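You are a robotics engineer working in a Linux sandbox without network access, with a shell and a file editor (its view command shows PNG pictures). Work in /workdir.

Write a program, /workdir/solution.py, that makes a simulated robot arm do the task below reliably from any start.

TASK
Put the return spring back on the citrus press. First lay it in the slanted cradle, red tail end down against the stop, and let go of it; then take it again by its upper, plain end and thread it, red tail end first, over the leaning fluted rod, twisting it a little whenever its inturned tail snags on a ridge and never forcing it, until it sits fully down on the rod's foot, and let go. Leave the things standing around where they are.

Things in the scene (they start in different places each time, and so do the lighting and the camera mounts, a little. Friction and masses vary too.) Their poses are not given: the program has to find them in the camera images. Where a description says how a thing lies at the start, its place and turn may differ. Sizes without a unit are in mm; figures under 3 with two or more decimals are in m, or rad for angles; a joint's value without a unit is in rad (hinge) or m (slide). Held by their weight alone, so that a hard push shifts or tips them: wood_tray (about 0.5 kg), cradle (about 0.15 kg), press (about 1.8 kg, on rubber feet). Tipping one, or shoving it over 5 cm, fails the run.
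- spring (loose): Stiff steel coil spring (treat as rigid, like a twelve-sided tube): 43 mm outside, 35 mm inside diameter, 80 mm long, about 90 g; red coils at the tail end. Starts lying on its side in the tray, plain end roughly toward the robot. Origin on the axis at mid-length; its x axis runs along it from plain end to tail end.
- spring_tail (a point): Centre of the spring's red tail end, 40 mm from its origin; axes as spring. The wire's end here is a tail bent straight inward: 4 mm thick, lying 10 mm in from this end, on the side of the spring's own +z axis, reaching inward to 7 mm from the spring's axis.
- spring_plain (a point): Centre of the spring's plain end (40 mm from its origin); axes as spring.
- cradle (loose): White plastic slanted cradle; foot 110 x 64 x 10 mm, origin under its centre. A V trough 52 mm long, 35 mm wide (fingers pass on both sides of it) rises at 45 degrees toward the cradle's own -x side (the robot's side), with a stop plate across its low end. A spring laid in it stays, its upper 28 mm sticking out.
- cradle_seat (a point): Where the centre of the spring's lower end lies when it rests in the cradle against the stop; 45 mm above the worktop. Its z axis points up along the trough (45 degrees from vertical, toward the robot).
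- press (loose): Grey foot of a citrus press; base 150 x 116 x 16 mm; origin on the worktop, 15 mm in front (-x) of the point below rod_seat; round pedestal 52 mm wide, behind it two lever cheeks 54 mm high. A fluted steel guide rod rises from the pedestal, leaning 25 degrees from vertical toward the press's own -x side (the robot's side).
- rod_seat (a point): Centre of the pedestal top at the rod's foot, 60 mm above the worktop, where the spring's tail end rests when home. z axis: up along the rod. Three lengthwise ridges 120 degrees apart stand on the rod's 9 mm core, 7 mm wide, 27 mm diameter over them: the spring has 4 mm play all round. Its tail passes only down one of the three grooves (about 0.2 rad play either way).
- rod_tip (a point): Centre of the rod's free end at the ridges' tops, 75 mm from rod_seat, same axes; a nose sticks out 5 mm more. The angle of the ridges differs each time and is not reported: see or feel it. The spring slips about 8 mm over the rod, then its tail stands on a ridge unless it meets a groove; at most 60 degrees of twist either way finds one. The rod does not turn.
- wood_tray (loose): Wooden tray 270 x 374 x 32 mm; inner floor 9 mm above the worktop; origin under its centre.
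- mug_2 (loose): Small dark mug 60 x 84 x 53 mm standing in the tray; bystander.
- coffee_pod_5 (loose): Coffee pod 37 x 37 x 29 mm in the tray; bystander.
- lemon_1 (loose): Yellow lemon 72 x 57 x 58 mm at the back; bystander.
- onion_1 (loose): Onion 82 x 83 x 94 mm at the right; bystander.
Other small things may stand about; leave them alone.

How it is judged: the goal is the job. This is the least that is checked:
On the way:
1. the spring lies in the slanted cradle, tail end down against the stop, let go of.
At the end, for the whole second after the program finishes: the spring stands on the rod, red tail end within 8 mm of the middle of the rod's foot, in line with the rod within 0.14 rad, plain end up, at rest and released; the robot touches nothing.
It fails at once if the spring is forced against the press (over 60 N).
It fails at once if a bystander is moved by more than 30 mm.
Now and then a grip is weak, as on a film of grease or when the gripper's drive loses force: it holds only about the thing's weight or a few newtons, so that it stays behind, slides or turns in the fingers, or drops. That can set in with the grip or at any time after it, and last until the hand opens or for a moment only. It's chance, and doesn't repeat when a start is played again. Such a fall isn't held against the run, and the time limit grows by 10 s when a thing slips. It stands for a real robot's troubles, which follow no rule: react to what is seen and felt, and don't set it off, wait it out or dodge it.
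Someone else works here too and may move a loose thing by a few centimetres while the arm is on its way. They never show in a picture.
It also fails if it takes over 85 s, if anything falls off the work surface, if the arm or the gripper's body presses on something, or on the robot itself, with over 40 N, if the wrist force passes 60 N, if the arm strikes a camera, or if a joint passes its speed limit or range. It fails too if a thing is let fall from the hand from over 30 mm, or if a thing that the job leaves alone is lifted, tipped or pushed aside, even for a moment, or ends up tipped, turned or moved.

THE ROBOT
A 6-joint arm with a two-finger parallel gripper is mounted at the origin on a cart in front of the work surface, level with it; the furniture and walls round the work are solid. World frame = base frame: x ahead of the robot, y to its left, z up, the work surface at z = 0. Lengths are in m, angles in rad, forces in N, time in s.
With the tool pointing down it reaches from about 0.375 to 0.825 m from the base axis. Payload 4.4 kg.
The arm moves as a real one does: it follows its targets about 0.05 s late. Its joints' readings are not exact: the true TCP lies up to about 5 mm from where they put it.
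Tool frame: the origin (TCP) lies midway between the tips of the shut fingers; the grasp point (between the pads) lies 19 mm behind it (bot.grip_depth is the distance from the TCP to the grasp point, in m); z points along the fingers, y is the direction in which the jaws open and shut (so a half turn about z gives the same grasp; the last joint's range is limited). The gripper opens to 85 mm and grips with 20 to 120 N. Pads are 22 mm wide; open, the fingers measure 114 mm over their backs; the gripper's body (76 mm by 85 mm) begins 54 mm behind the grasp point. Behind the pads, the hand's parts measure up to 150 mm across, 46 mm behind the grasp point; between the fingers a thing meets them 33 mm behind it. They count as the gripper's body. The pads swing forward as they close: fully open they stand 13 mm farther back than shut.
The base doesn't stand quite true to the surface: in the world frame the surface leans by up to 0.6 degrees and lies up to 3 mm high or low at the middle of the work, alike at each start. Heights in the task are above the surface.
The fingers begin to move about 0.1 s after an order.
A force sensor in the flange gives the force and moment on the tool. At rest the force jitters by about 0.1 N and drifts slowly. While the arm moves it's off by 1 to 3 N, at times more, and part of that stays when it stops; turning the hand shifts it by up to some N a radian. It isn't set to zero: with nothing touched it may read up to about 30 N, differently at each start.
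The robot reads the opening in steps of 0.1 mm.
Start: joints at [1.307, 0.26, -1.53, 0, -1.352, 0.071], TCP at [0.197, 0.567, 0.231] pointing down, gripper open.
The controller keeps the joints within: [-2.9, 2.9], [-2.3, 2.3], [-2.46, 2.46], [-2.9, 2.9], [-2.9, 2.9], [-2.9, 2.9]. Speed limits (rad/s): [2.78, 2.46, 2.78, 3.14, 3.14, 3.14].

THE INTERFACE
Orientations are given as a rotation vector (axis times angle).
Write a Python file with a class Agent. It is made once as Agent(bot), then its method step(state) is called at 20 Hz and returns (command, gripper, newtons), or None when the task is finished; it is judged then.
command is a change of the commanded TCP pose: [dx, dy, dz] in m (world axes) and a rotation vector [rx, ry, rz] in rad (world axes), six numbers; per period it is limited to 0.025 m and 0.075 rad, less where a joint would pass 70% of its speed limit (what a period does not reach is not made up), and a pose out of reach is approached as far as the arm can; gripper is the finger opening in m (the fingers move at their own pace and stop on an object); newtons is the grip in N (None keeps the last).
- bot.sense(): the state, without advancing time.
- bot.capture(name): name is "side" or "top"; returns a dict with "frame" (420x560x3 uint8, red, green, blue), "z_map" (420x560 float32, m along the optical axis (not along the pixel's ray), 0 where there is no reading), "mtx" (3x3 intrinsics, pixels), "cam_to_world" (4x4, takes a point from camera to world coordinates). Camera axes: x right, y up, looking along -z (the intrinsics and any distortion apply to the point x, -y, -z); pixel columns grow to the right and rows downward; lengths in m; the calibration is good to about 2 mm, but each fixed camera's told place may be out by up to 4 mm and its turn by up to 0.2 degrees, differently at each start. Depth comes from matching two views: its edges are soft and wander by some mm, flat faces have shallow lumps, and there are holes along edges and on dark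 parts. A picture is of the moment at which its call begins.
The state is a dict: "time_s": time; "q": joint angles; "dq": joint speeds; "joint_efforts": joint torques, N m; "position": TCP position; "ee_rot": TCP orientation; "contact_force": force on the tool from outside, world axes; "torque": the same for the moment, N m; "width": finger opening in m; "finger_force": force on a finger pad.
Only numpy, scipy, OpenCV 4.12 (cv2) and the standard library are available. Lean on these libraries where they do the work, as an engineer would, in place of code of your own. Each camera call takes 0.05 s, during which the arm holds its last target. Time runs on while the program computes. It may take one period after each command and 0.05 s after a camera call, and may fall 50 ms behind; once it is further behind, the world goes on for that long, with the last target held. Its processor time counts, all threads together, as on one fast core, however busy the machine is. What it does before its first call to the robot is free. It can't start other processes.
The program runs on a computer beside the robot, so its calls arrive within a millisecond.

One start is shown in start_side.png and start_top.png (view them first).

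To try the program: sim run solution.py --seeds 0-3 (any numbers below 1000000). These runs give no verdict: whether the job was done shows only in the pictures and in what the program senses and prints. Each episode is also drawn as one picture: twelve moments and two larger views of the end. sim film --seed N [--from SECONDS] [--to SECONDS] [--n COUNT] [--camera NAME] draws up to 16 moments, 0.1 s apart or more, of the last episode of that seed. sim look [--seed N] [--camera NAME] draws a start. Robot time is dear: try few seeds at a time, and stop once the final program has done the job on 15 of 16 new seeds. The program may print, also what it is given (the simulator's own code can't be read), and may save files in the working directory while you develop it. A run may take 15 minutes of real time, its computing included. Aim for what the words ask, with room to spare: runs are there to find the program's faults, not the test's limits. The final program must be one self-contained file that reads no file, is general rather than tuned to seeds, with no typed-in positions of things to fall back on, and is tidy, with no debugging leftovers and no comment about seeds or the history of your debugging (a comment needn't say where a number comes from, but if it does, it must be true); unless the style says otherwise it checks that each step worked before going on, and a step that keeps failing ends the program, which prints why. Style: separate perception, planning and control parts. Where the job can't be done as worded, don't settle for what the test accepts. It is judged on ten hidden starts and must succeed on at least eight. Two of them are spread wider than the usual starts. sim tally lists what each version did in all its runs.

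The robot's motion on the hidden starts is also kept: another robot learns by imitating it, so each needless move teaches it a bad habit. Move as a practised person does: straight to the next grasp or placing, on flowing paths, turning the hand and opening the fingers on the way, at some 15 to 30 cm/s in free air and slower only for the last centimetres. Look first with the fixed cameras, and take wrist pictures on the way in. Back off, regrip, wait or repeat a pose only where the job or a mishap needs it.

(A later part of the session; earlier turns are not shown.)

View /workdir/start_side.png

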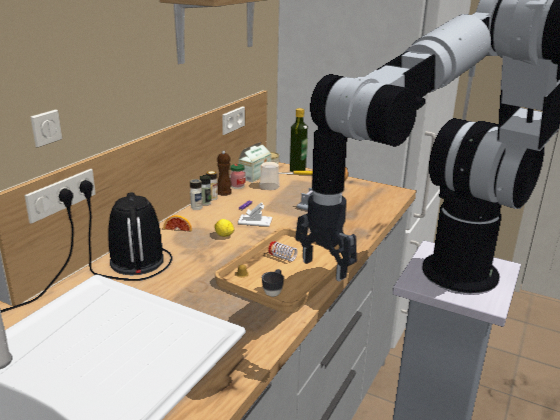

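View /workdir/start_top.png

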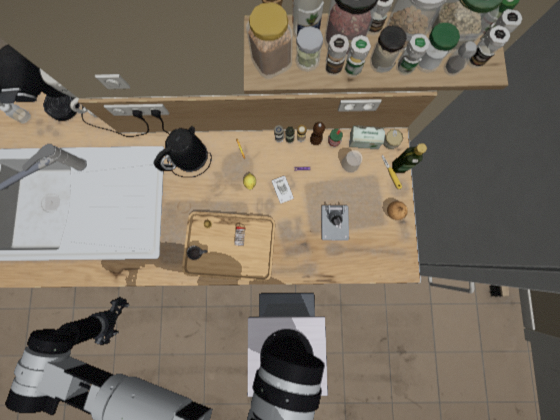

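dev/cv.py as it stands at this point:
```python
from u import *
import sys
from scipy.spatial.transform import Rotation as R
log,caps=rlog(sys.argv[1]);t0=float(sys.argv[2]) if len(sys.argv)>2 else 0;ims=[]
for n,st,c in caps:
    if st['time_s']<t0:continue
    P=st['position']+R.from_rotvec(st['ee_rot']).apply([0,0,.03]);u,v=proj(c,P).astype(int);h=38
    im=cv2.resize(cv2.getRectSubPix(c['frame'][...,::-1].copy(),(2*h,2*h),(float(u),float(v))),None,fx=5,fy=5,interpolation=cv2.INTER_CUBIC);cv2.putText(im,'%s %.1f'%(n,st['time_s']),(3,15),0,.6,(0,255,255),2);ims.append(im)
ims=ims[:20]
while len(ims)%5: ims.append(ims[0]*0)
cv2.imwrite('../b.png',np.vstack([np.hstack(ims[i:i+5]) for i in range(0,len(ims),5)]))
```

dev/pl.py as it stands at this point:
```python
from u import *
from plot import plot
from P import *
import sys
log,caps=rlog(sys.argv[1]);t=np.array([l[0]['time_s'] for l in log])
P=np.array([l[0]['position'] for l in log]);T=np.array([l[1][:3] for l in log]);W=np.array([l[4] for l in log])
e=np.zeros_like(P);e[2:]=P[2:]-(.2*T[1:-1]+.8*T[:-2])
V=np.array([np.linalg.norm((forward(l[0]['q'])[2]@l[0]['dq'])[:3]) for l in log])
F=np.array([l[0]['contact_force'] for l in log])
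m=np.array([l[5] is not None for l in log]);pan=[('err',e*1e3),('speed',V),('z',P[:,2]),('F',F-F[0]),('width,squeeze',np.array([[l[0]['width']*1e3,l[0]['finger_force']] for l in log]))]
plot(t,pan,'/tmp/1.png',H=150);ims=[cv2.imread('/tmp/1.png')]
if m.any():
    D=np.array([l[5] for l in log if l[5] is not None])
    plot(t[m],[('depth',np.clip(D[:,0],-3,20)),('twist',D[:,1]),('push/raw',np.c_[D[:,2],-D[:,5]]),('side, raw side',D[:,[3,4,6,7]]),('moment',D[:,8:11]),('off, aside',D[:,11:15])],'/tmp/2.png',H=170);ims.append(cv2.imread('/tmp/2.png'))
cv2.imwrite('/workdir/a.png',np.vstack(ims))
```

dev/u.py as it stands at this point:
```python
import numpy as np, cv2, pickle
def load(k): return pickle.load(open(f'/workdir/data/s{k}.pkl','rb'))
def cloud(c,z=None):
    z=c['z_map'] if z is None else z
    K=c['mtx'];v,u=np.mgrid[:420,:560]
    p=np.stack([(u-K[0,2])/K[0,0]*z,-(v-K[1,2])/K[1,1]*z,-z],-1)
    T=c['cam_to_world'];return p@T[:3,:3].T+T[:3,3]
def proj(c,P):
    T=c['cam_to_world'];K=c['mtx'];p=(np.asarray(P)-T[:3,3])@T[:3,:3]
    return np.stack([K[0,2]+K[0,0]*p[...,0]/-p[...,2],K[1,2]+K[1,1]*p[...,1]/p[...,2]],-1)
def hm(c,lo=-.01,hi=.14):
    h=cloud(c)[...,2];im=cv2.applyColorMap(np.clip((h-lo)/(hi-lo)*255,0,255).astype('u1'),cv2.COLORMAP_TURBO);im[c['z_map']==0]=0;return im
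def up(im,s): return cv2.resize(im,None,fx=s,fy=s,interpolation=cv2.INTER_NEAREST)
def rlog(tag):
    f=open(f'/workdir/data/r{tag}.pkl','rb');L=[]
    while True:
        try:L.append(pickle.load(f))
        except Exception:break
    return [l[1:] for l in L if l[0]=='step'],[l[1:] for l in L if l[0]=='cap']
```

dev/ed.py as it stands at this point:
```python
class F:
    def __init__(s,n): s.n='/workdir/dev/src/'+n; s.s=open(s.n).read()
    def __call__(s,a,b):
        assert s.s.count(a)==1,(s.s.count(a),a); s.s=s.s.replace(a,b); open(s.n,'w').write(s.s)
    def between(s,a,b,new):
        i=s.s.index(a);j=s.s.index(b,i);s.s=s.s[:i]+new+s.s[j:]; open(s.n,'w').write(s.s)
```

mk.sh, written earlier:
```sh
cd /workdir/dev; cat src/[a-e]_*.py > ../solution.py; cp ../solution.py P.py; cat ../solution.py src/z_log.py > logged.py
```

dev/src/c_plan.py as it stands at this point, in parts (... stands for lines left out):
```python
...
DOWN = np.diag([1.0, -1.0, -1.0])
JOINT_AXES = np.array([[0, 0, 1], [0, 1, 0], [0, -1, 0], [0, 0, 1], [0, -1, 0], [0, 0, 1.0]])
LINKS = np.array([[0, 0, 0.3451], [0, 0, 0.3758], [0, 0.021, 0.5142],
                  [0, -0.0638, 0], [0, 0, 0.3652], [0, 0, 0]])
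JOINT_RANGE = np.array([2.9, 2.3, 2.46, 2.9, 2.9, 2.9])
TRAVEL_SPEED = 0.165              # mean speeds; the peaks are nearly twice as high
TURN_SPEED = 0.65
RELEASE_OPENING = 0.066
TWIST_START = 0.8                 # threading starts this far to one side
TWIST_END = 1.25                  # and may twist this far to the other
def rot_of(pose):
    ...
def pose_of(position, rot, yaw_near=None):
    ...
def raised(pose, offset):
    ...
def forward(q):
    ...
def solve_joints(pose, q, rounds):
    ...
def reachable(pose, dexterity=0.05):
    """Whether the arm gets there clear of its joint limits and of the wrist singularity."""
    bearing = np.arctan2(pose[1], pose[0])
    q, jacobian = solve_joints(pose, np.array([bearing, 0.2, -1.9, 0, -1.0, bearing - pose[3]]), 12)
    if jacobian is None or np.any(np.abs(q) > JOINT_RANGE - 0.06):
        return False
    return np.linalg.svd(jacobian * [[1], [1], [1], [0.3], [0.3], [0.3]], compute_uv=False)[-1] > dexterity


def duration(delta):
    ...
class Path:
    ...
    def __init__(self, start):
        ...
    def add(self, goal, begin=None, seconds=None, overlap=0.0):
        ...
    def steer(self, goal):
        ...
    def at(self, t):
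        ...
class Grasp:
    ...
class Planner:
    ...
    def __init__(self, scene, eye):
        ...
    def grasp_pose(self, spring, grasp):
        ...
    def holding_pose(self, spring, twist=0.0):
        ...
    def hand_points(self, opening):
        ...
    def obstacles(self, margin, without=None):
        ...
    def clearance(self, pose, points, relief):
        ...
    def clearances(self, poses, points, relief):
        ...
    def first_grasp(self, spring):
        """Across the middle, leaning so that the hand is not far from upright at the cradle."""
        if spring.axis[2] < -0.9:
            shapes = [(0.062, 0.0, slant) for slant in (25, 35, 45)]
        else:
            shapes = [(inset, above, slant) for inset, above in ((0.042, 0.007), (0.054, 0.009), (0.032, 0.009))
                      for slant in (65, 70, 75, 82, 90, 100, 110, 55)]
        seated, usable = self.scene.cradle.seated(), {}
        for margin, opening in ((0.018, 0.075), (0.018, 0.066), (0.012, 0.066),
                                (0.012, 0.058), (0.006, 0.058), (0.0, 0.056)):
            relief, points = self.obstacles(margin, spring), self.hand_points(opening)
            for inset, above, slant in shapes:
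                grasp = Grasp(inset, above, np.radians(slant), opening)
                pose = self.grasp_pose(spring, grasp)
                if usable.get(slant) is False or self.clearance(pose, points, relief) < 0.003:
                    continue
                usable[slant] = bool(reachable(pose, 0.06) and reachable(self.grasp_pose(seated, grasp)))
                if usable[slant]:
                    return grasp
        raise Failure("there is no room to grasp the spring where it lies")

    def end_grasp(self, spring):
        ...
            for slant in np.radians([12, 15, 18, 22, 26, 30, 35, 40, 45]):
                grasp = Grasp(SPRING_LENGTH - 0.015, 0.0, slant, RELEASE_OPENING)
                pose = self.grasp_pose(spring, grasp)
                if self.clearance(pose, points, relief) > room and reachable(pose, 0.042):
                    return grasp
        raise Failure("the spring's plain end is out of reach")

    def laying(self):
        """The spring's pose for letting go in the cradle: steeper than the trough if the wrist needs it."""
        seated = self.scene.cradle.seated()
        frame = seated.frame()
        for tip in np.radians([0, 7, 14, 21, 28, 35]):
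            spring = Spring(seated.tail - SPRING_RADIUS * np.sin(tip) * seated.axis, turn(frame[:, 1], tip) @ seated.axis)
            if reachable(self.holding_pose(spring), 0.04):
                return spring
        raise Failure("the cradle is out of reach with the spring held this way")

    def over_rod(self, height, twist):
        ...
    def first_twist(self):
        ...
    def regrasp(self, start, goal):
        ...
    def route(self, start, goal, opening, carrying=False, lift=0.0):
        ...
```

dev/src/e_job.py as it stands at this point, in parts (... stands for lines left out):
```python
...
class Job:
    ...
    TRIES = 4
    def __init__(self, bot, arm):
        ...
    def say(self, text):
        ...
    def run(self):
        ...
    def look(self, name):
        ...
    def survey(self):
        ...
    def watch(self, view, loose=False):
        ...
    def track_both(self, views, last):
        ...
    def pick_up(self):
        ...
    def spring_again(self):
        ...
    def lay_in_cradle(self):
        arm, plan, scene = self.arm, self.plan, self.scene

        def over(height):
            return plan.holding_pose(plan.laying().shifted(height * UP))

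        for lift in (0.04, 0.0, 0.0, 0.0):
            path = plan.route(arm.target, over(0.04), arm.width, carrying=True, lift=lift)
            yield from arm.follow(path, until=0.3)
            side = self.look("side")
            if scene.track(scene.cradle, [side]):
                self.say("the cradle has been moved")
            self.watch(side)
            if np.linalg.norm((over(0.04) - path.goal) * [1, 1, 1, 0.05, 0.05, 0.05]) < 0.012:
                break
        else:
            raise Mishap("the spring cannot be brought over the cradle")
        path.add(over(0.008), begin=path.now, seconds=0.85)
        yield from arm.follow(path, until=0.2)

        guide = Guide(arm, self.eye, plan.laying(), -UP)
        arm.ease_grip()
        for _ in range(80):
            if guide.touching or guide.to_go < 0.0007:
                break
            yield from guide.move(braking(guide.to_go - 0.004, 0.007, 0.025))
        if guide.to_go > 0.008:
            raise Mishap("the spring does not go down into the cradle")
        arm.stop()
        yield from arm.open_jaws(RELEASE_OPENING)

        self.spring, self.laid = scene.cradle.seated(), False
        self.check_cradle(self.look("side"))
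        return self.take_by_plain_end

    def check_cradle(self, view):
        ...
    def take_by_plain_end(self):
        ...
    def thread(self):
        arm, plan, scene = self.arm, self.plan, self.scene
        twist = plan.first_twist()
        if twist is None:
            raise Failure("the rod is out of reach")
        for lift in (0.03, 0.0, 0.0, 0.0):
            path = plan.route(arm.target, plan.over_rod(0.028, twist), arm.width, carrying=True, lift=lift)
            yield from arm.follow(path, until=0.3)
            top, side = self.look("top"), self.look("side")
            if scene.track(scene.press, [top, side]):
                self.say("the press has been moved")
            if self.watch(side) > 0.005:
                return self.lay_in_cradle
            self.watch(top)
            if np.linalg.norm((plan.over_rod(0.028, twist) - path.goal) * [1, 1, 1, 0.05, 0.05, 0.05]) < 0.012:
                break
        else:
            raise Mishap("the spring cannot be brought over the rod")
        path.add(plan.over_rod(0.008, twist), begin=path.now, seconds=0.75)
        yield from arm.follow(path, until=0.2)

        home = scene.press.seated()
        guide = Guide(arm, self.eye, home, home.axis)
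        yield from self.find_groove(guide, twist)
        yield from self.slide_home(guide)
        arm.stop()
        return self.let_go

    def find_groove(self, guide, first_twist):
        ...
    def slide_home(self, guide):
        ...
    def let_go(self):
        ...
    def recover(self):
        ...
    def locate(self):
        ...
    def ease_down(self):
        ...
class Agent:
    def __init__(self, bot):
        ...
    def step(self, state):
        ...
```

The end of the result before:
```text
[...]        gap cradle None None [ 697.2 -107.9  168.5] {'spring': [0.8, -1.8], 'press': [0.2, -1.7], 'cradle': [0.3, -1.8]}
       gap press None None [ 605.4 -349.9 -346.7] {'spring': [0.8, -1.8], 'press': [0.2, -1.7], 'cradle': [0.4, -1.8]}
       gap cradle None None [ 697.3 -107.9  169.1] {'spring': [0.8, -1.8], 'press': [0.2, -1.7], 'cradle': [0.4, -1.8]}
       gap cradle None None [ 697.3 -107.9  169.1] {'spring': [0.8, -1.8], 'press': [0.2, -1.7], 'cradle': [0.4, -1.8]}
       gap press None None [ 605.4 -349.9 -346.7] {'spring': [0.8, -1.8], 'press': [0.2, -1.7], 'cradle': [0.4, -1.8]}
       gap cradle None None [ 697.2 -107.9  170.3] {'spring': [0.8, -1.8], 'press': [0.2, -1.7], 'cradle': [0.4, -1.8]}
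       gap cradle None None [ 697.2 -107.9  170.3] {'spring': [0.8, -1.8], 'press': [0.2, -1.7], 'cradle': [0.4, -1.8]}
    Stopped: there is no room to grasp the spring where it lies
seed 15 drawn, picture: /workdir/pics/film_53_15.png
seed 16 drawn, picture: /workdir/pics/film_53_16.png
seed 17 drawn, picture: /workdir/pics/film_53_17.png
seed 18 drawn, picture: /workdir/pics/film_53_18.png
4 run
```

```bash
cd /workdir/dev; python3 cv.py 112125 0; cp ../b.png ../c.png; python3 pl.py 112125; cat > t23.py <<'E'
from u import *
import sys
log,caps=rlog(sys.argv[1]);a={n:c for n,st,c in caps}
P=np.array(eval(sys.argv[2]));ims=[]
for n in('top','side'):
    c=a[n];u,v=proj(c,P);ims.append(cv2.resize(cv2.getRectSubPix(c['frame'][...,::-1].copy(),(160,140),(float(u),float(v))),None,fx=5,fy=5,interpolation=cv2.INTER_CUBIC))
cv2.imwrite('../b.png',np.hstack(ims))
E
python3 t23.py 048082 '[.63,-.2,.03]'
```

View /workdir/b.png

View /workdir/c.png

View /workdir/a.png

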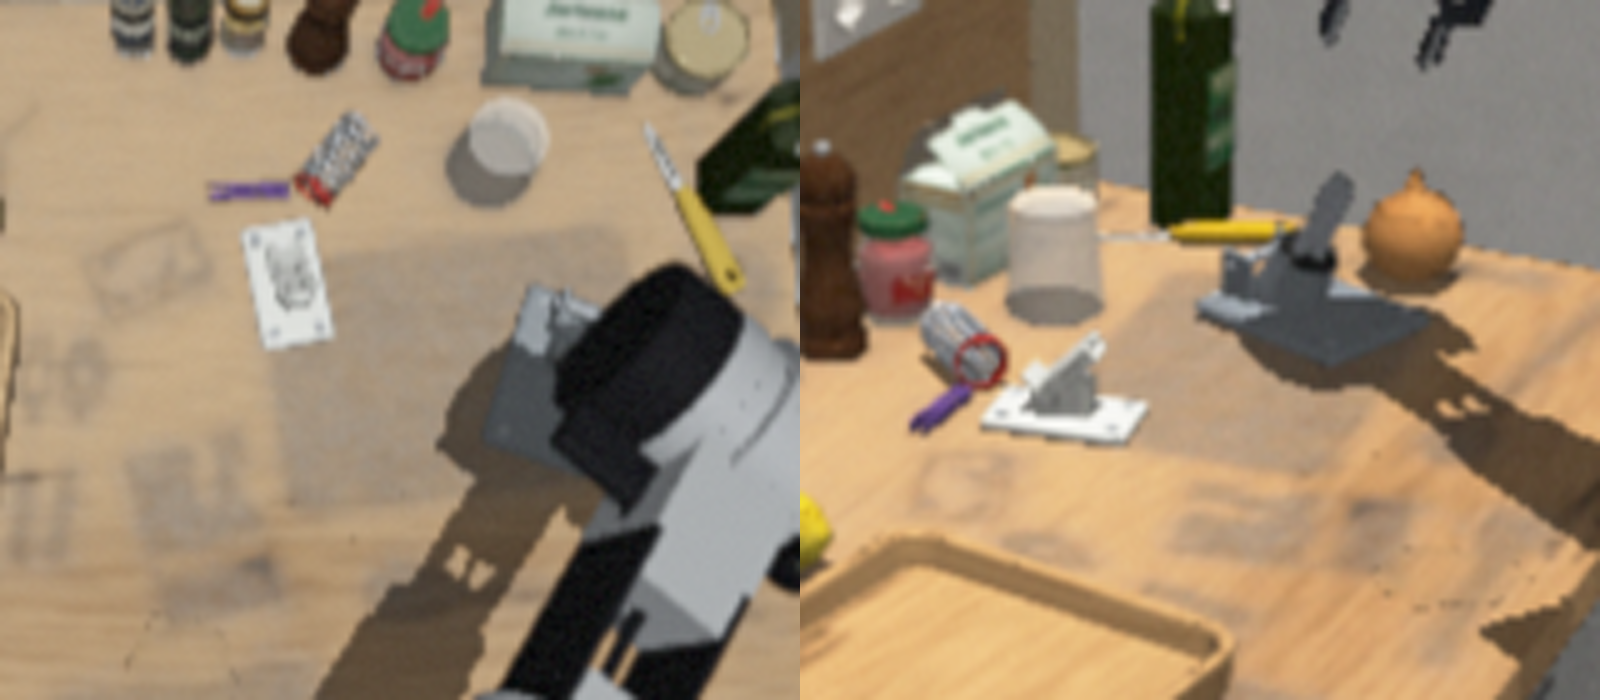

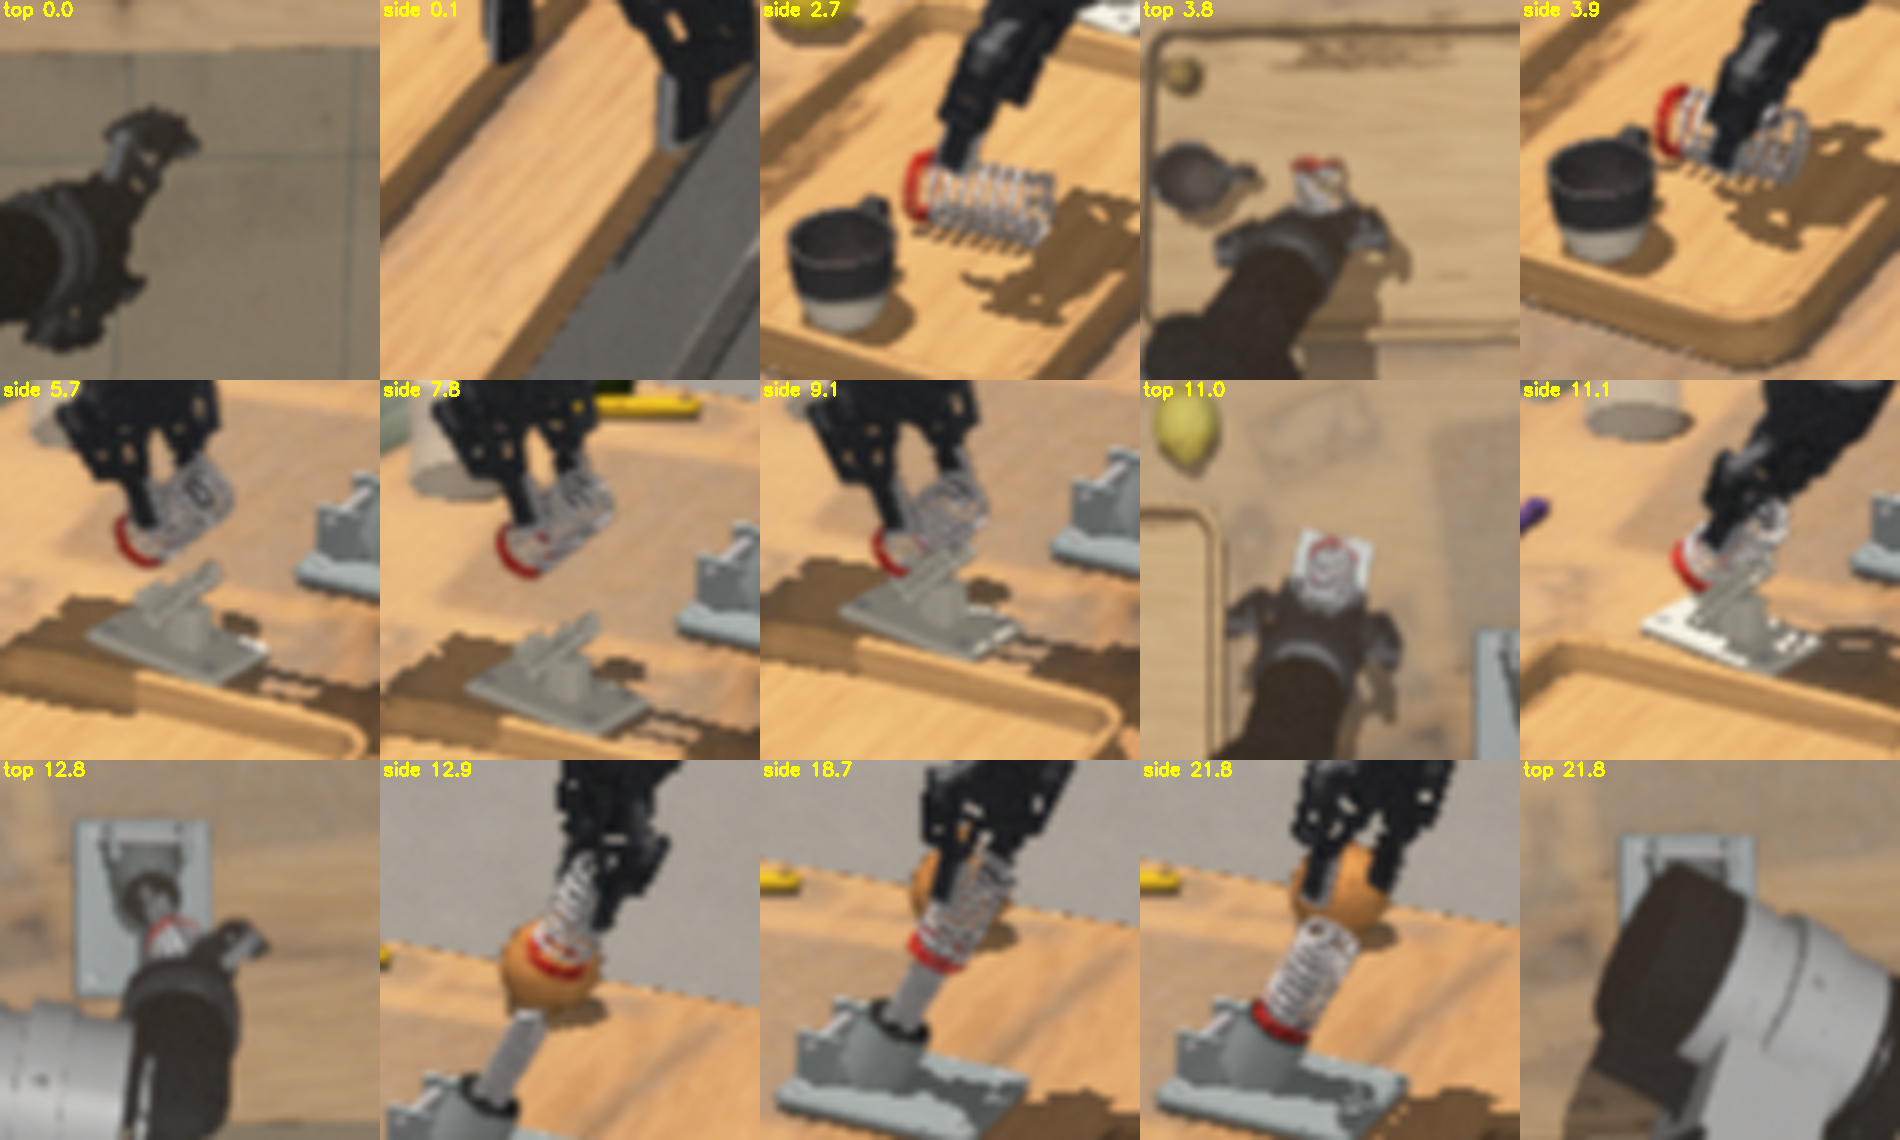

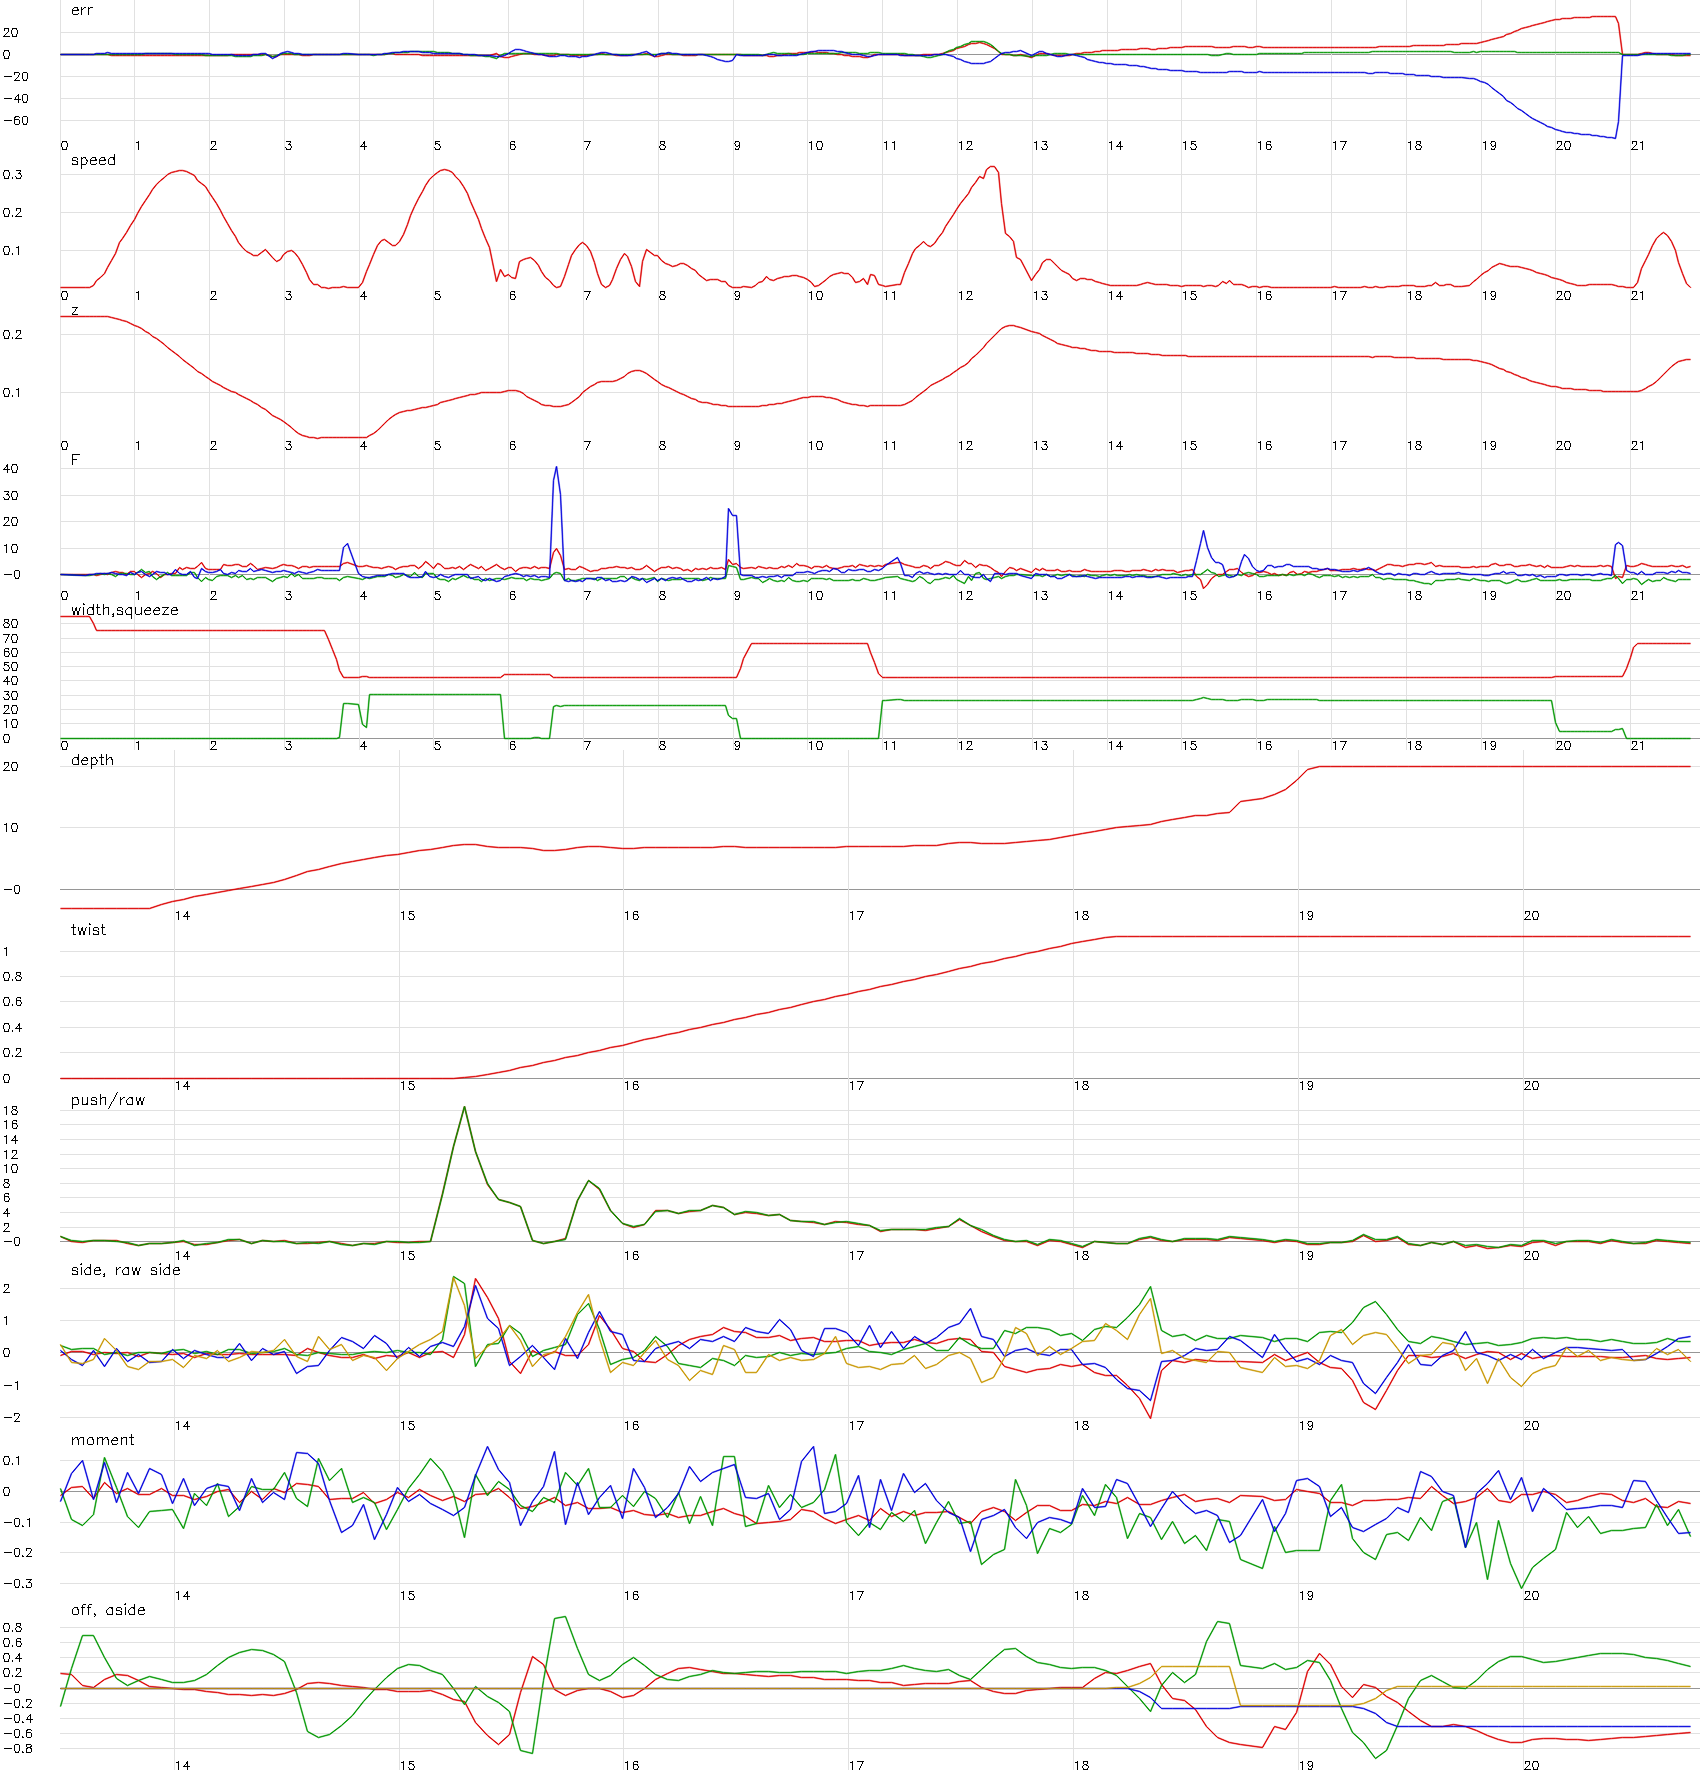

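```bash
cd /workdir/dev; cat > t24.py <<'E'
from u import *
from P import *
import time
for tag in ('048082','112125'):
    log,caps=rlog(tag);top=View('top',caps[0][2]);sc=Scene(top);eye=HandEye(sc.worktop,.019);pl=Planner(sc,eye);sc.worktop.relief[:]=0;print(sc.cradle.pose)
    for r in (.36,.42,.5,.6,.7,.78,.84):
        row=''
        for yaw in np.radians(range(-180,180,15)):
            sp=Spring(np.array([r,0.1,.022])+.04*direction(yaw),direction(yaw))
            try: g=pl.first_grasp(sp);row+='%4d'%round(np.degrees(g.slant))
            except Failure: row+='   .'
        print(r,row)
E
python3 t24.py
```

```text
[ 0.66803579 -0.11647712  0.09538723]
0.36    .   .   .   .  65  65  65  65   .   .   .   .   .   .   .   .   .  65  65  65  65  65  65  65
0.42    .   .   .  75  65  65  65  65  65  70  75   .   .   .  75  70  65  65  65  65  65  65  65  65
0.5    .   .   .  65  65  65  65  65  65  65  65  70  75  75  70  65  65  65  65  65  65  65  65  65
0.6    .   .   .  65  65  65  65  65  65  65  65  70  70  70  65  65  65  65  65  65  65  65  65  65
0.7    .   .   .  65  65  65  65  65  65  65  65  65  70  65  65  65  65  65  65  65  65  65  65  65
0.78    .   .   .   .  75  65  65  65  65  65  65  65  65  65  65  65  65  65  65  65  65  75   .   .
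0.84    .   .   .   .   .   .   .  65  65  65  65  65  65  65  65  65  65  65  65   .   .   .   .   .
[ 0.56130861  0.00476385 -0.2262199 ]
0.36   82   .   .  82  65  65  65  65  82  90  90  90  90  90  90  90  90  65  65  65  65  65  65  65
0.42   90   .   .  75  65  65  65  65  65  70  75  82  82  82  75  70  65  65  65  65  65  65  65  65
0.5  100   . 100  65  65  65  65  65  65  65  65  70  75  75  70  65  65  65  65  65  65  65  65  65
0.6  100   . 100  65  65  65  65  65  65  65  65  70  70  70  65  65  65  65  65  65  65  65  65  65
0.7    .   .  90  65  65  65  65  65  65  65  65  65  70  65  65  65  65  65  65  65  65  65  65  65
0.78    .   .  82  82  75  65  65  65  65  65  65  65  65  65  65  65  65  65  65  65  65  75  82  82
0.84    .   .  90  90  90  90  82  65  65  65  65  65  65  65  65  65  65  65  65  82  90  90  90  90
```

```bash
cd /workdir/dev; cat > e22.py <<'E'
from ed import F
f=F('c_plan.py')
f.between("        seated, usable = self.scene.cradle.seated(), {}",'        raise Failure("there is no room','''        for layings in (self.layings()[:1], self.layings()[1:5]):
            usable = {}
            for margin, opening in ((0.018, 0.075), (0.018, 0.066), (0.012, 0.066),
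                                    (0.012, 0.058), (0.006, 0.058), (0.0, 0.056)):
                relief, points = self.obstacles(margin, spring), self.hand_points(opening)
                for inset, above, slant in shapes:
                    grasp = Grasp(inset, above, np.radians(slant), opening)
                    pose = self.grasp_pose(spring, grasp)
                    if usable.get(slant) is False or self.clearance(pose, points, relief) < 0.003:
                        continue
                    usable[slant] = reachable(pose, 0.06) and any(reachable(self.grasp_pose(laid, grasp))
                                                                  for laid in layings)
                    if usable[slant]:
                        return grasp
''')
f('"there is no room to grasp the spring where it lies"','"the spring cannot be grasped where it lies: no room, or out of reach"')
f("    return np.linalg.svd(jacobian * [[1], [1], [1], [0.3], [0.3], [0.3]], compute_uv=False)[-1] > dexterity",
"    return bool(np.linalg.svd(jacobian * [[1], [1], [1], [0.3], [0.3], [0.3]], compute_uv=False)[-1] > dexterity)")
f.between("    def laying(self):",'            if reachable(self.holding_pose(spring), 0.04)','''    def layings(self):
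        """The spring's poses for letting go in the cradle: along the trough, then ever steeper."""
        seated = self.scene.cradle.seated()
        return [Spring(seated.tail - SPRING_RADIUS * np.sin(tip) * seated.axis,
                       turn(seated.frame()[:, 1], tip) @ seated.axis) for tip in np.radians([0, 7, 14, 21, 28, 35])]

    def laying(self):
        for spring in self.layings():
''')
f=F('e_job.py')
f('''        yield from arm.follow(path, until=0.2)

        guide = Guide(arm, self.eye, plan.laying(), -UP)
        arm.ease_grip()
''','''        yield from arm.follow(path, until=0.5)
        arm.ease_grip()
        yield from arm.follow(path, until=0.2)

        guide = Guide(arm, self.eye, plan.laying(), -UP)
''')
E
python3 e22.py; sh mk.sh; python3 t24.py; cd ..; sim run dev/inject.py --seeds 18-24 | grep -v -e printed: -e 'gap .* None None' -e ' touch to_go 6'
```

```text
[ 0.66803579 -0.11647712  0.09538723]
0.36    .   .   .   .  65  65  65  65   .   .   .   .   .   .   .   .   .  65  65  65  65  65  65  65
0.42    .   .   .  75  65  65  65  65  65  70  75   .   .   .  75  70  65  65  65  65  65  65  65  65
0.5    .   .   .  65  65  65  65  65  65  65  65  70  75  75  70  65  65  65  65  65  65  65  65  65
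0.6    .   .   .  65  65  65  65  65  65  65  65  70  70  70  65  65  65  65  65  65  65  65  65  65
0.7    .   .   .  65  65  65  65  65  65  65  65  65  70  65  65  65  65  65  65  65  65  65  65  65
0.78    .   .   .   .  75  65  65  65  65  65  65  65  65  65  65  65  65  65  65  65  65  75   .   .
0.84    .   .   .   .   .   .   .  65  65  65  65  65  65  65  65  65  65  65  65   .   .   .   .   .
[ 0.56130861  0.00476385 -0.2262199 ]
0.36   82   .   .  82  65  65  65  65  82  90  90  90  90  90  90  90  90  65  65  65  65  65  65  65
0.42   90   .   .  75  65  65  65  65  65  70  75  82  82  82  75  70  65  65  65  65  65  65  65  65
0.5  100   . 100  65  65  65  65  65  65  65  65  70  75  75  70  65  65  65  65  65  65  65  65  65
0.6  100   . 100  65  65  65  65  65  65  65  65  70  70  70  65  65  65  65  65  65  65  65  65  65
0.7    .   .  90  65  65  65  65  65  65  65  65  65  70  65  65  65  65  65  65  65  65  65  65  65
0.78    .   .  82  82  75  65  65  65  65  65  65  65  65  65  65  65  65  65  65  65  65  75  82  82
0.84    .   .  90  90  90  90  82  65  65  65  65  65  65  65  65  65  65  65  65  82  90  90  90  90
seed 18: ran (15.7 s, 0.5 s of it while the program computed)
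  peaks (forces smoothed over 0.04 s; joint_speed as a share of its limit): {'wrist_N': 13.88, 'joint_speed': 0.55}; upsets: ['cradle was moved 35 mm at 5.9 s']
    LOG 048082
       grasp [0.611 0.295 0.025] [ 0.963  0.271 -0.   ] 0.042 70 0.075
       watch top (array([ 3. , -1.3]), 0.81) 0.0 [-3.4 12.  -8.4 -1.  -0.4 -0.2]
      6.8 s: the cradle has been moved
       watch side (array([0.7, 0.3]), 0.83) 0.0 [-1.3 12.8 -9.6 -1.9 -2.5  0.3]
       watch side (array([-0.1, -0.1]), 0.88) 0.0 [-1.5 12.7 -9.6 -1.8 -2.4  0.2]
       8.3 touch to_go 4.1 push 15.6 aside [0. 0.]
       gap cradle 0.5 [0.2 0.4] [ 694.9 -102.4  160.3] {'spring': [0.8, -1.8], 'press': [0.2, -1.7], 'cradle': [0.3, -1.9]}
       grasp [ 0.724 -0.098  0.036] [ 0.702  0.119 -0.702] 0.065 12 0.066
     10.1 s: the spring lies in the cradle
       watch top (array([-1.2,  0.3]), 0.81) 0.0 [ -2.    8.8 -10.5   1.7  -0.3   0.5]
       watch side (array([ 0. , -0.2]), 0.69) 0.0 [ -2.    8.8 -10.5   1.5  -0.    0.1]
       INJECT 11.7 [ 0.642 -0.191  0.144]
     12.6 s: the spring has slipped out of the fingers
    Stopped: the spring cannot be grasped where it lies: no room, or out of reach
seed 19: stopped at 14.87 s: the force at the wrist passed 60 N (14.87 s, 0.12 s of it while the program computed)
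  peaks (forces smoothed over 0.04 s; joint_speed as a share of its limit): {'wrist_N': 61.89, 'joint_speed': 0.48}
    LOG 037485
       grasp [0.594 0.223 0.031] [ 0.77  -0.638  0.   ] 0.042 65 0.075
       watch top (array([1.5, 1.1]), 0.72) 0.0 [ 4.8  5.8 -1.6 -0.1 -0.4  0.2]
       watch side (array([ 0.5, -1.4]), 0.82) 0.0 [ 2.1  9.3 -2.8  4.   1.4 -0.3]
       7.4 touch to_go 1.1 push 10.2 aside [0. 0.]
       gap cradle 1.5 [-0.2  0.2] [ 527.7   -8.3 -343. ] {'spring': [-0.4, -1.2], 'cradle': [-0.8, -1.1]}
       grasp [ 0.556 -0.019  0.043] [ 0.669 -0.233 -0.706] 0.065 22 0.066
      8.9 s: the spring lies in the cradle
       watch top (array([-0.3, -0.4]), 0.69) 0.0 [ 1.9  8.2 -3.5 -0.5 -0.9 -1.2]
       watch side (array([-0.3,  0.4]), 0.68) 0.0 [ 1.9  7.6 -3.7 -0.4 -2.  -0.2]
       watch side (array([-0. , -1.1]), 0.73) 0.0 [ 0.1  8.9 -4.5  1.1 -0.1 -0.9]
       watch top None None [ 0.1  8.9 -4.5  1.1 -0.1 -0.9]
       watch side (array([ 0.1, -0.1]), 0.59) 0.0005864759900880511 [ 0.1  8.9 -4.5  1.3  0.4 -0.9]
       INJECT 14.1 [ 0.628 -0.182  0.159]
     14.8 s: the spring is being forced
seed 20: ran (17.8 s, 0.15 s of it while the program computed)
  peaks (forces smoothed over 0.04 s; joint_speed as a share of its limit): {'wrist_N': 11.74, 'joint_speed': 0.5}; upsets: ['cradle was moved 26 mm at 6.0 s']
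    LOG 096126
       grasp [0.549 0.201 0.032] [ 0.917  0.399 -0.   ] 0.042 70 0.075
       watch top (array([0. , 0.2]), 0.83) 0.0 [ 0.1 -0.1  1.2  0.4  0.1  0.1]
      7.2 s: the cradle has been moved
       watch side (array([-0.2, -0.3]), 0.79) 0.0 [-1.  -0.4  0.9  1.4  0.7 -0.1]
       watch side (array([-0.1,  0.1]), 0.82) 0.0 [-1.  -0.4  1.1  1.3  0.8 -0.1]
       8.9 touch to_go 1.7 push 13.6 aside [0. 0.]
       grasp [ 0.6   -0.212  0.046] [ 0.679 -0.202 -0.706] 0.065 15 0.066
       gap cradle -2.6 [-0.3  0.3] [ 571.8 -202.8 -293.2] {'spring': [-2.2, -0.9], 'press': [-2.4, -0.9]}
     10.8 s: the spring lies in the cradle
       watch top (array([-0.5,  0.3]), 0.86) 0.0 [-1.7 -1.6  0.8  1.3  0.1  2. ]
       watch side None 0.0 [-1.8 -1.8  0.8  1.9 -0.7  3.9]
       watch side (array([-0.2, -0.7]), 0.74) 0.0 [-3.2 -1.3  0.   2.8  0.3  3.3]
       watch top None None [-3.2 -1.3  0.   2.8  0.3  3.3]
       INJECT 14.4 [ 0.489 -0.05   0.168]
     15.3 s: the spring has slipped out of the fingers
       gap press 1.3 [-1.5 -0.4] [ 533.9  -68.6 -254.5] {'spring': [-2.2, -0.9], 'press': [-2.4, -1.0], 'cradle': [-2.4, -0.9]}
       gap press 1.2 [-1.5 -0.5] [ 533.9  -68.6 -254.5] {'spring': [-2.2, -0.9], 'press': [-2.4, -1.0], 'cradle': [-2.3, -0.9]}
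     16.4 s: the spring sits on the rod's foot
seed 21: ran (24.66 s, 0.21 s of it while the program computed)
  peaks (forces smoothed over 0.04 s; joint_speed as a share of its limit): {'wrist_N': 11.74, 'joint_speed': 0.52}
    LOG 057183
       grasp [0.554 0.231 0.036] [ 0.943 -0.333  0.   ] 0.042 65 0.058
       watch top (array([1.9, 0.8]), 0.78) 0.0 [ 2.7  7.6  4.3  0.3 -0.2  0.3]
       INJECT 4.8 [0.525 0.232 0.065]
      5.7 s: the spring has slipped out of the fingers
       grasp [0.559 0.208 0.036] [ 0.959 -0.284 -0.003] 0.054 65 0.056
       watch top (array([0.6, 0.9]), 0.7) 0.0 [2.4 9.6 4.3 2.6 0.5 1.2]
       watch side (array([ 0.1, -0.3]), 0.8) 0.0 [ 1.8 10.   3.9  3.5  0.6  1.2]
       12.9 touch to_go 3.7 push 2.6 aside [0. 0.]
       gap cradle 1.2 [-0.2  0.2] [ 613.6 -113.1  218.2] {'spring': [3.2, 2.0], 'cradle': [2.6, 1.8], 'press': [2.0, 1.2]}
       grasp [ 0.643 -0.107  0.049] [ 0.694  0.159 -0.702] 0.065 12 0.066
     14.6 s: the spring lies in the cradle
       watch top (array([-0.7,  0.1]), 0.81) 0.0 [ 3.1  7.9  2.8 -0.  -1.4  0.2]
       watch side (array([-0.1,  0. ]), 0.72) 0.0 [ 3.1  7.9  2.8 -0.1 -1.5  0. ]
       watch side (array([ 0.1, -1. ]), 0.48) 0.0 [ 2.6  8.5  1.3 -0.1 -0.5 -0.8]
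       watch top None None [ 2.6  8.5  1.3 -0.1 -0.5 -0.8]
       watch side (array([-0.4, -0.4]), 0.55) 0.0013135989622242857 [ 1.5  8.3  1.6 -0.2  0.8 -1.1]
       22.1 touch to_go 10.8 push 2.6 aside [-0.4  0.1]
       gap press -0.4 [-0.2 -0.2] [ 516.9 -347.  -256.5] {'spring': [3.2, 2.0], 'cradle': [2.6, 1.8], 'press': [2.1, 1.3]}
     23.3 s: the spring sits on the rod's foot
seed 22: ran (33.16 s, 0.51 s of it while the program computed)
  peaks (forces smoothed over 0.04 s; joint_speed as a share of its limit): {'wrist_N': 11.04, 'joint_speed': 0.48}
    LOG 036526
       grasp [0.542 0.266 0.041] [ 0.948  0.318 -0.   ] 0.042 70 0.075
       watch top (array([ 0.6, -0.6]), 0.69) 0.0 [-0.9  2.7  8.8 -1.1 -0.3 -0.3]
       watch side (array([ 0.4, -0.6]), 0.7) 0.0 [-1.8  2.8  7.   0.9 -0.9 -0.4]
       9.4 touch to_go 3.9 push 8.4 aside [0. 0.]
       gap cradle 0.1 [-0.2 -0.2] [ 544.5 -379.2  295.3] {'spring': [-0.2, 2.6], 'press': [-0.6, 2.6]}
       grasp [ 0.573 -0.371  0.052] [ 0.679  0.21  -0.704] 0.065 12 0.066
     11.2 s: the spring lies in the cradle
       watch top (array([ 0.3, -0.1]), 0.75) 0.0 [-1.9  3.7  7.1 -0.3  0.  -0.2]
       watch side (array([0.3, 0.3]), 0.76) 0.0 [-1.8  3.7  7.1  0.3 -0.1  1.5]
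       INJECT 12.2 [ 0.539 -0.373  0.11 ]
     13.1 s: the spring has slipped out of the fingers
       grasp [ 0.631 -0.159  0.028] [ 0.828 -0.561  0.   ] 0.042 70 0.075
       watch top (array([-0.1, -0.2]), 0.85) 0.0 [-2.5  3.3  7.1  0.1  0.1 -0.1]
       watch side (array([-0.1, -0.5]), 0.58) 0.0 [-3.3  3.8  6.7  0.9  0.9 -0.6]
       gap cradle -1.6 [ 0.2 -0.4] [ 547.3 -380.5  269. ] {'spring': [-0.2, 2.6], 'press': [-0.4, 2.3], 'cradle': [-0.2, 1.9]}
       grasp [ 0.576 -0.373  0.052] [ 0.684  0.192 -0.704] 0.065 12 0.066
     22.6 s: the spring lies in the cradle
       watch top (array([-0.2,  0.5]), 0.72) 0.0 [-2.8  2.9  6.2  0.8 -0.2  1.7]
       watch side (array([ 0.4, -0.1]), 0.71) 0.0 [-2.8  3.   6.3  1.1  0.3  2.5]
       watch side (array([-0.6,  0.1]), 0.66) 0.0 [-4.4  2.3  6.2  2.   0.3  2.5]
       watch top None None [-4.4  2.3  6.2  2.   0.3  2.5]
       watch side (array([-0.1,  0. ]), 0.72) 0.00012787203374997827 [-4.5  2.3  6.2  2.   0.2  2.5]
       30.8 touch to_go -1.2 push 3.0 aside [-0.  -0.1]
       gap press -2.7 [-0.7 -1.2] [521.5 -42.6   5.3] {'spring': [-0.2, 2.6], 'press': [-0.5, 2.4], 'cradle': [-0.2, 1.9]}
     31.8 s: the spring sits on the rod's foot
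seed 23: ran (19.85 s, 0.15 s of it while the program computed)
  peaks (forces smoothed over 0.04 s; joint_speed as a share of its limit): {'wrist_N': 10.31, 'joint_speed': 0.48}; upsets: ['cradle was moved 27 mm at 6.5 s']
    LOG 116532
       grasp [0.553 0.27  0.034] [0.852 0.524 0.   ] 0.042 70 0.075
       watch top (array([ 0.8, -0.5]), 0.79) 0.0 [-1.9  3.1  1.9 -0.2 -0.1 -0. ]
      7.8 s: the cradle has been moved
       watch side (array([ 0.7, -0.6]), 0.76) 0.0 [-2.3  3.1 -0.5  1.8 -1.3  0. ]
       watch side (array([0.5, 0.3]), 0.81) 0.0 [-1.4  3.5 -0.9  1.4 -2.1  0.2]
       9.7 touch to_go 0.7 push 8.2 aside [0. 0.]
       gap cradle 0.3 [-0.   0.1] [ 528.7 -280.3  280.9] {'spring': [0.1, 1.4], 'press': [-0.8, 1.2], 'cradle': [-0.7, 0.9]}
       grasp [ 0.557 -0.272  0.045] [ 0.683  0.2   -0.702] 0.065 12 0.066
     11.6 s: the spring lies in the cradle
       watch top (array([-0.4, -0.1]), 0.74) 0.0 [-1.6  2.  -0.9  0.3  0.1 -0.5]
       watch side (array([0.4, 0.3]), 0.78) 0.0 [-1.5  2.  -0.9  1.  -0.1  1.3]
       watch side (array([-0.4,  0.3]), 0.67) 0.0 [-2.5  1.3 -0.3  1.4 -0.1  1.4]
       watch top None None [-2.5  1.3 -0.3  1.4 -0.1  1.4]
       INJECT 16.5 [ 0.529 -0.11   0.161]
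       watch side None None [-2.5  1.3 -0.3  1.4 -0.1  1.4]
     17.4 s: the spring has slipped out of the fingers
       gap press 0.1 [-0.9 -0.4] [ 573.4 -103.7  180.3] {'spring': [0.1, 1.4], 'press': [-0.8, 1.2], 'cradle': [-0.7, 0.9]}
       gap press 0.2 [-0.9 -0.4] [ 573.4 -103.7  180.3] {'spring': [0.1, 1.4], 'press': [-0.8, 1.2], 'cradle': [-0.7, 0.9]}
     18.4 s: the spring sits on the rod's foot
seed 24: ran (12.32 s, 0.42 s of it while the program computed)
  peaks (forces smoothed over 0.04 s; joint_speed as a share of its limit): {'wrist_N': 12.39, 'joint_speed': 0.48}; upsets: ['cradle was moved 35 mm at 6.4 s']
    LOG 014918
       grasp [0.575 0.288 0.027] [ 0.97  -0.245 -0.   ] 0.042 65 0.075
       watch top (array([2.9, 0.8]), 0.64) 0.0 [ 2.9 11.5 -5.3  0.3 -0.3  0.4]
       INJECT 6.7 [ 0.527 -0.129  0.088]
      7.6 s: the spring has slipped out of the fingers
      8.8 s: the cradle has been moved
       grasp [ 0.61  -0.355  0.014] [ 0.566 -0.825  0.   ] 0.032 65 0.058
     10.8 s: the spring has been moved
    Stopped: the spring cannot be grasped where it lies: no room, or out of reach
seed 18 drawn, picture: /workdir/pics/film_60_18.png
seed 19 drawn, picture: /workdir/pics/film_60_19.png
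seed 20 drawn, picture: /workdir/pics/film_60_20.png
seed 21 drawn, picture: /workdir/pics/film_60_21.png
seed 22 drawn, picture: /workdir/pics/film_60_22.png
seed 23 drawn, picture: /workdir/pics/film_60_23.png
seed 24 drawn, picture: /workdir/pics/film_60_24.png
7 run
```

```bash
cd /workdir/dev; cat > t25.py <<'E'
from u import *
import glob,os
for p in sorted(glob.glob('../data/r*.pkl'),key=os.path.getmtime):
    log,caps=rlog(p[9:15])
    if len(log)<100: continue
    t=np.array([l[0]['time_s'] for l in log]);f=np.array([l[0]['finger_force'] for l in log]);w=np.array([l[0]['width'] for l in log]);o=np.array([l[2] for l in log])
    m=(o==0)&(w<.0435)&(np.roll(w,2)<.0435)&(f<15)
    e=(o>.04)&(o<.045)&(np.roll(o,9)==o)
    print(p[9:15],'dips',t[m].round(1)[:8],f[m].round(1)[:8],'eased',np.unique(f[e].round())[:6])
E
python3 t25.py; python3 t23.py 014918 '[.57,-.3,.03]'
```

View /workdir/b.png

```text
012155 dips [] [] eased []
040996 dips [] [] eased []
045825 dips [] [] eased []
003446 dips [15.9] [10.5] eased []
043864 dips [4.2 4.3 4.3 4.4 4.4 4.5 4.5 4.6] [14.7 12.5 11.6 11.5 11.5 11.5 11.5 11.5] eased [3. 6.]
018698 dips [] [] eased [11.]
103328 dips [] [] eased [0. 1. 7.]
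024293 dips [] [] eased [1. 2. 7.]
029933 dips [] [] eased [5. 6.]
067539 dips [] [] eased [ 5. 12.]
002306 dips [] [] eased [ 7. 10.]
044503 dips [] [] eased [3. 7.]
037622 dips [] [] eased [ 1. 10. 11.]
055941 dips [] [] eased [1. 6. 7.]
023552 dips [] [] eased [5.]
112125 dips [4.  4.1] [9.3 7.2] eased [5.]
050310 dips [] [] eased [ 4. 10.]
018470 dips [] [] eased [1. 3. 9.]
096126 dips [11.4 11.4] [8.2 6.1] eased [6.]
037485 dips [] [] eased [5.]
057183 dips [15.1 15.2] [5.7 2.9] eased [ 1. 11.]
048082 dips [] [] eased [6.]
014918 dips [4.2 4.3] [7.7 5. ] eased []
116532 dips [] [] eased [7.]
036526 dips [] [] eased [ 1.  4.  5.  6. 13.]
```

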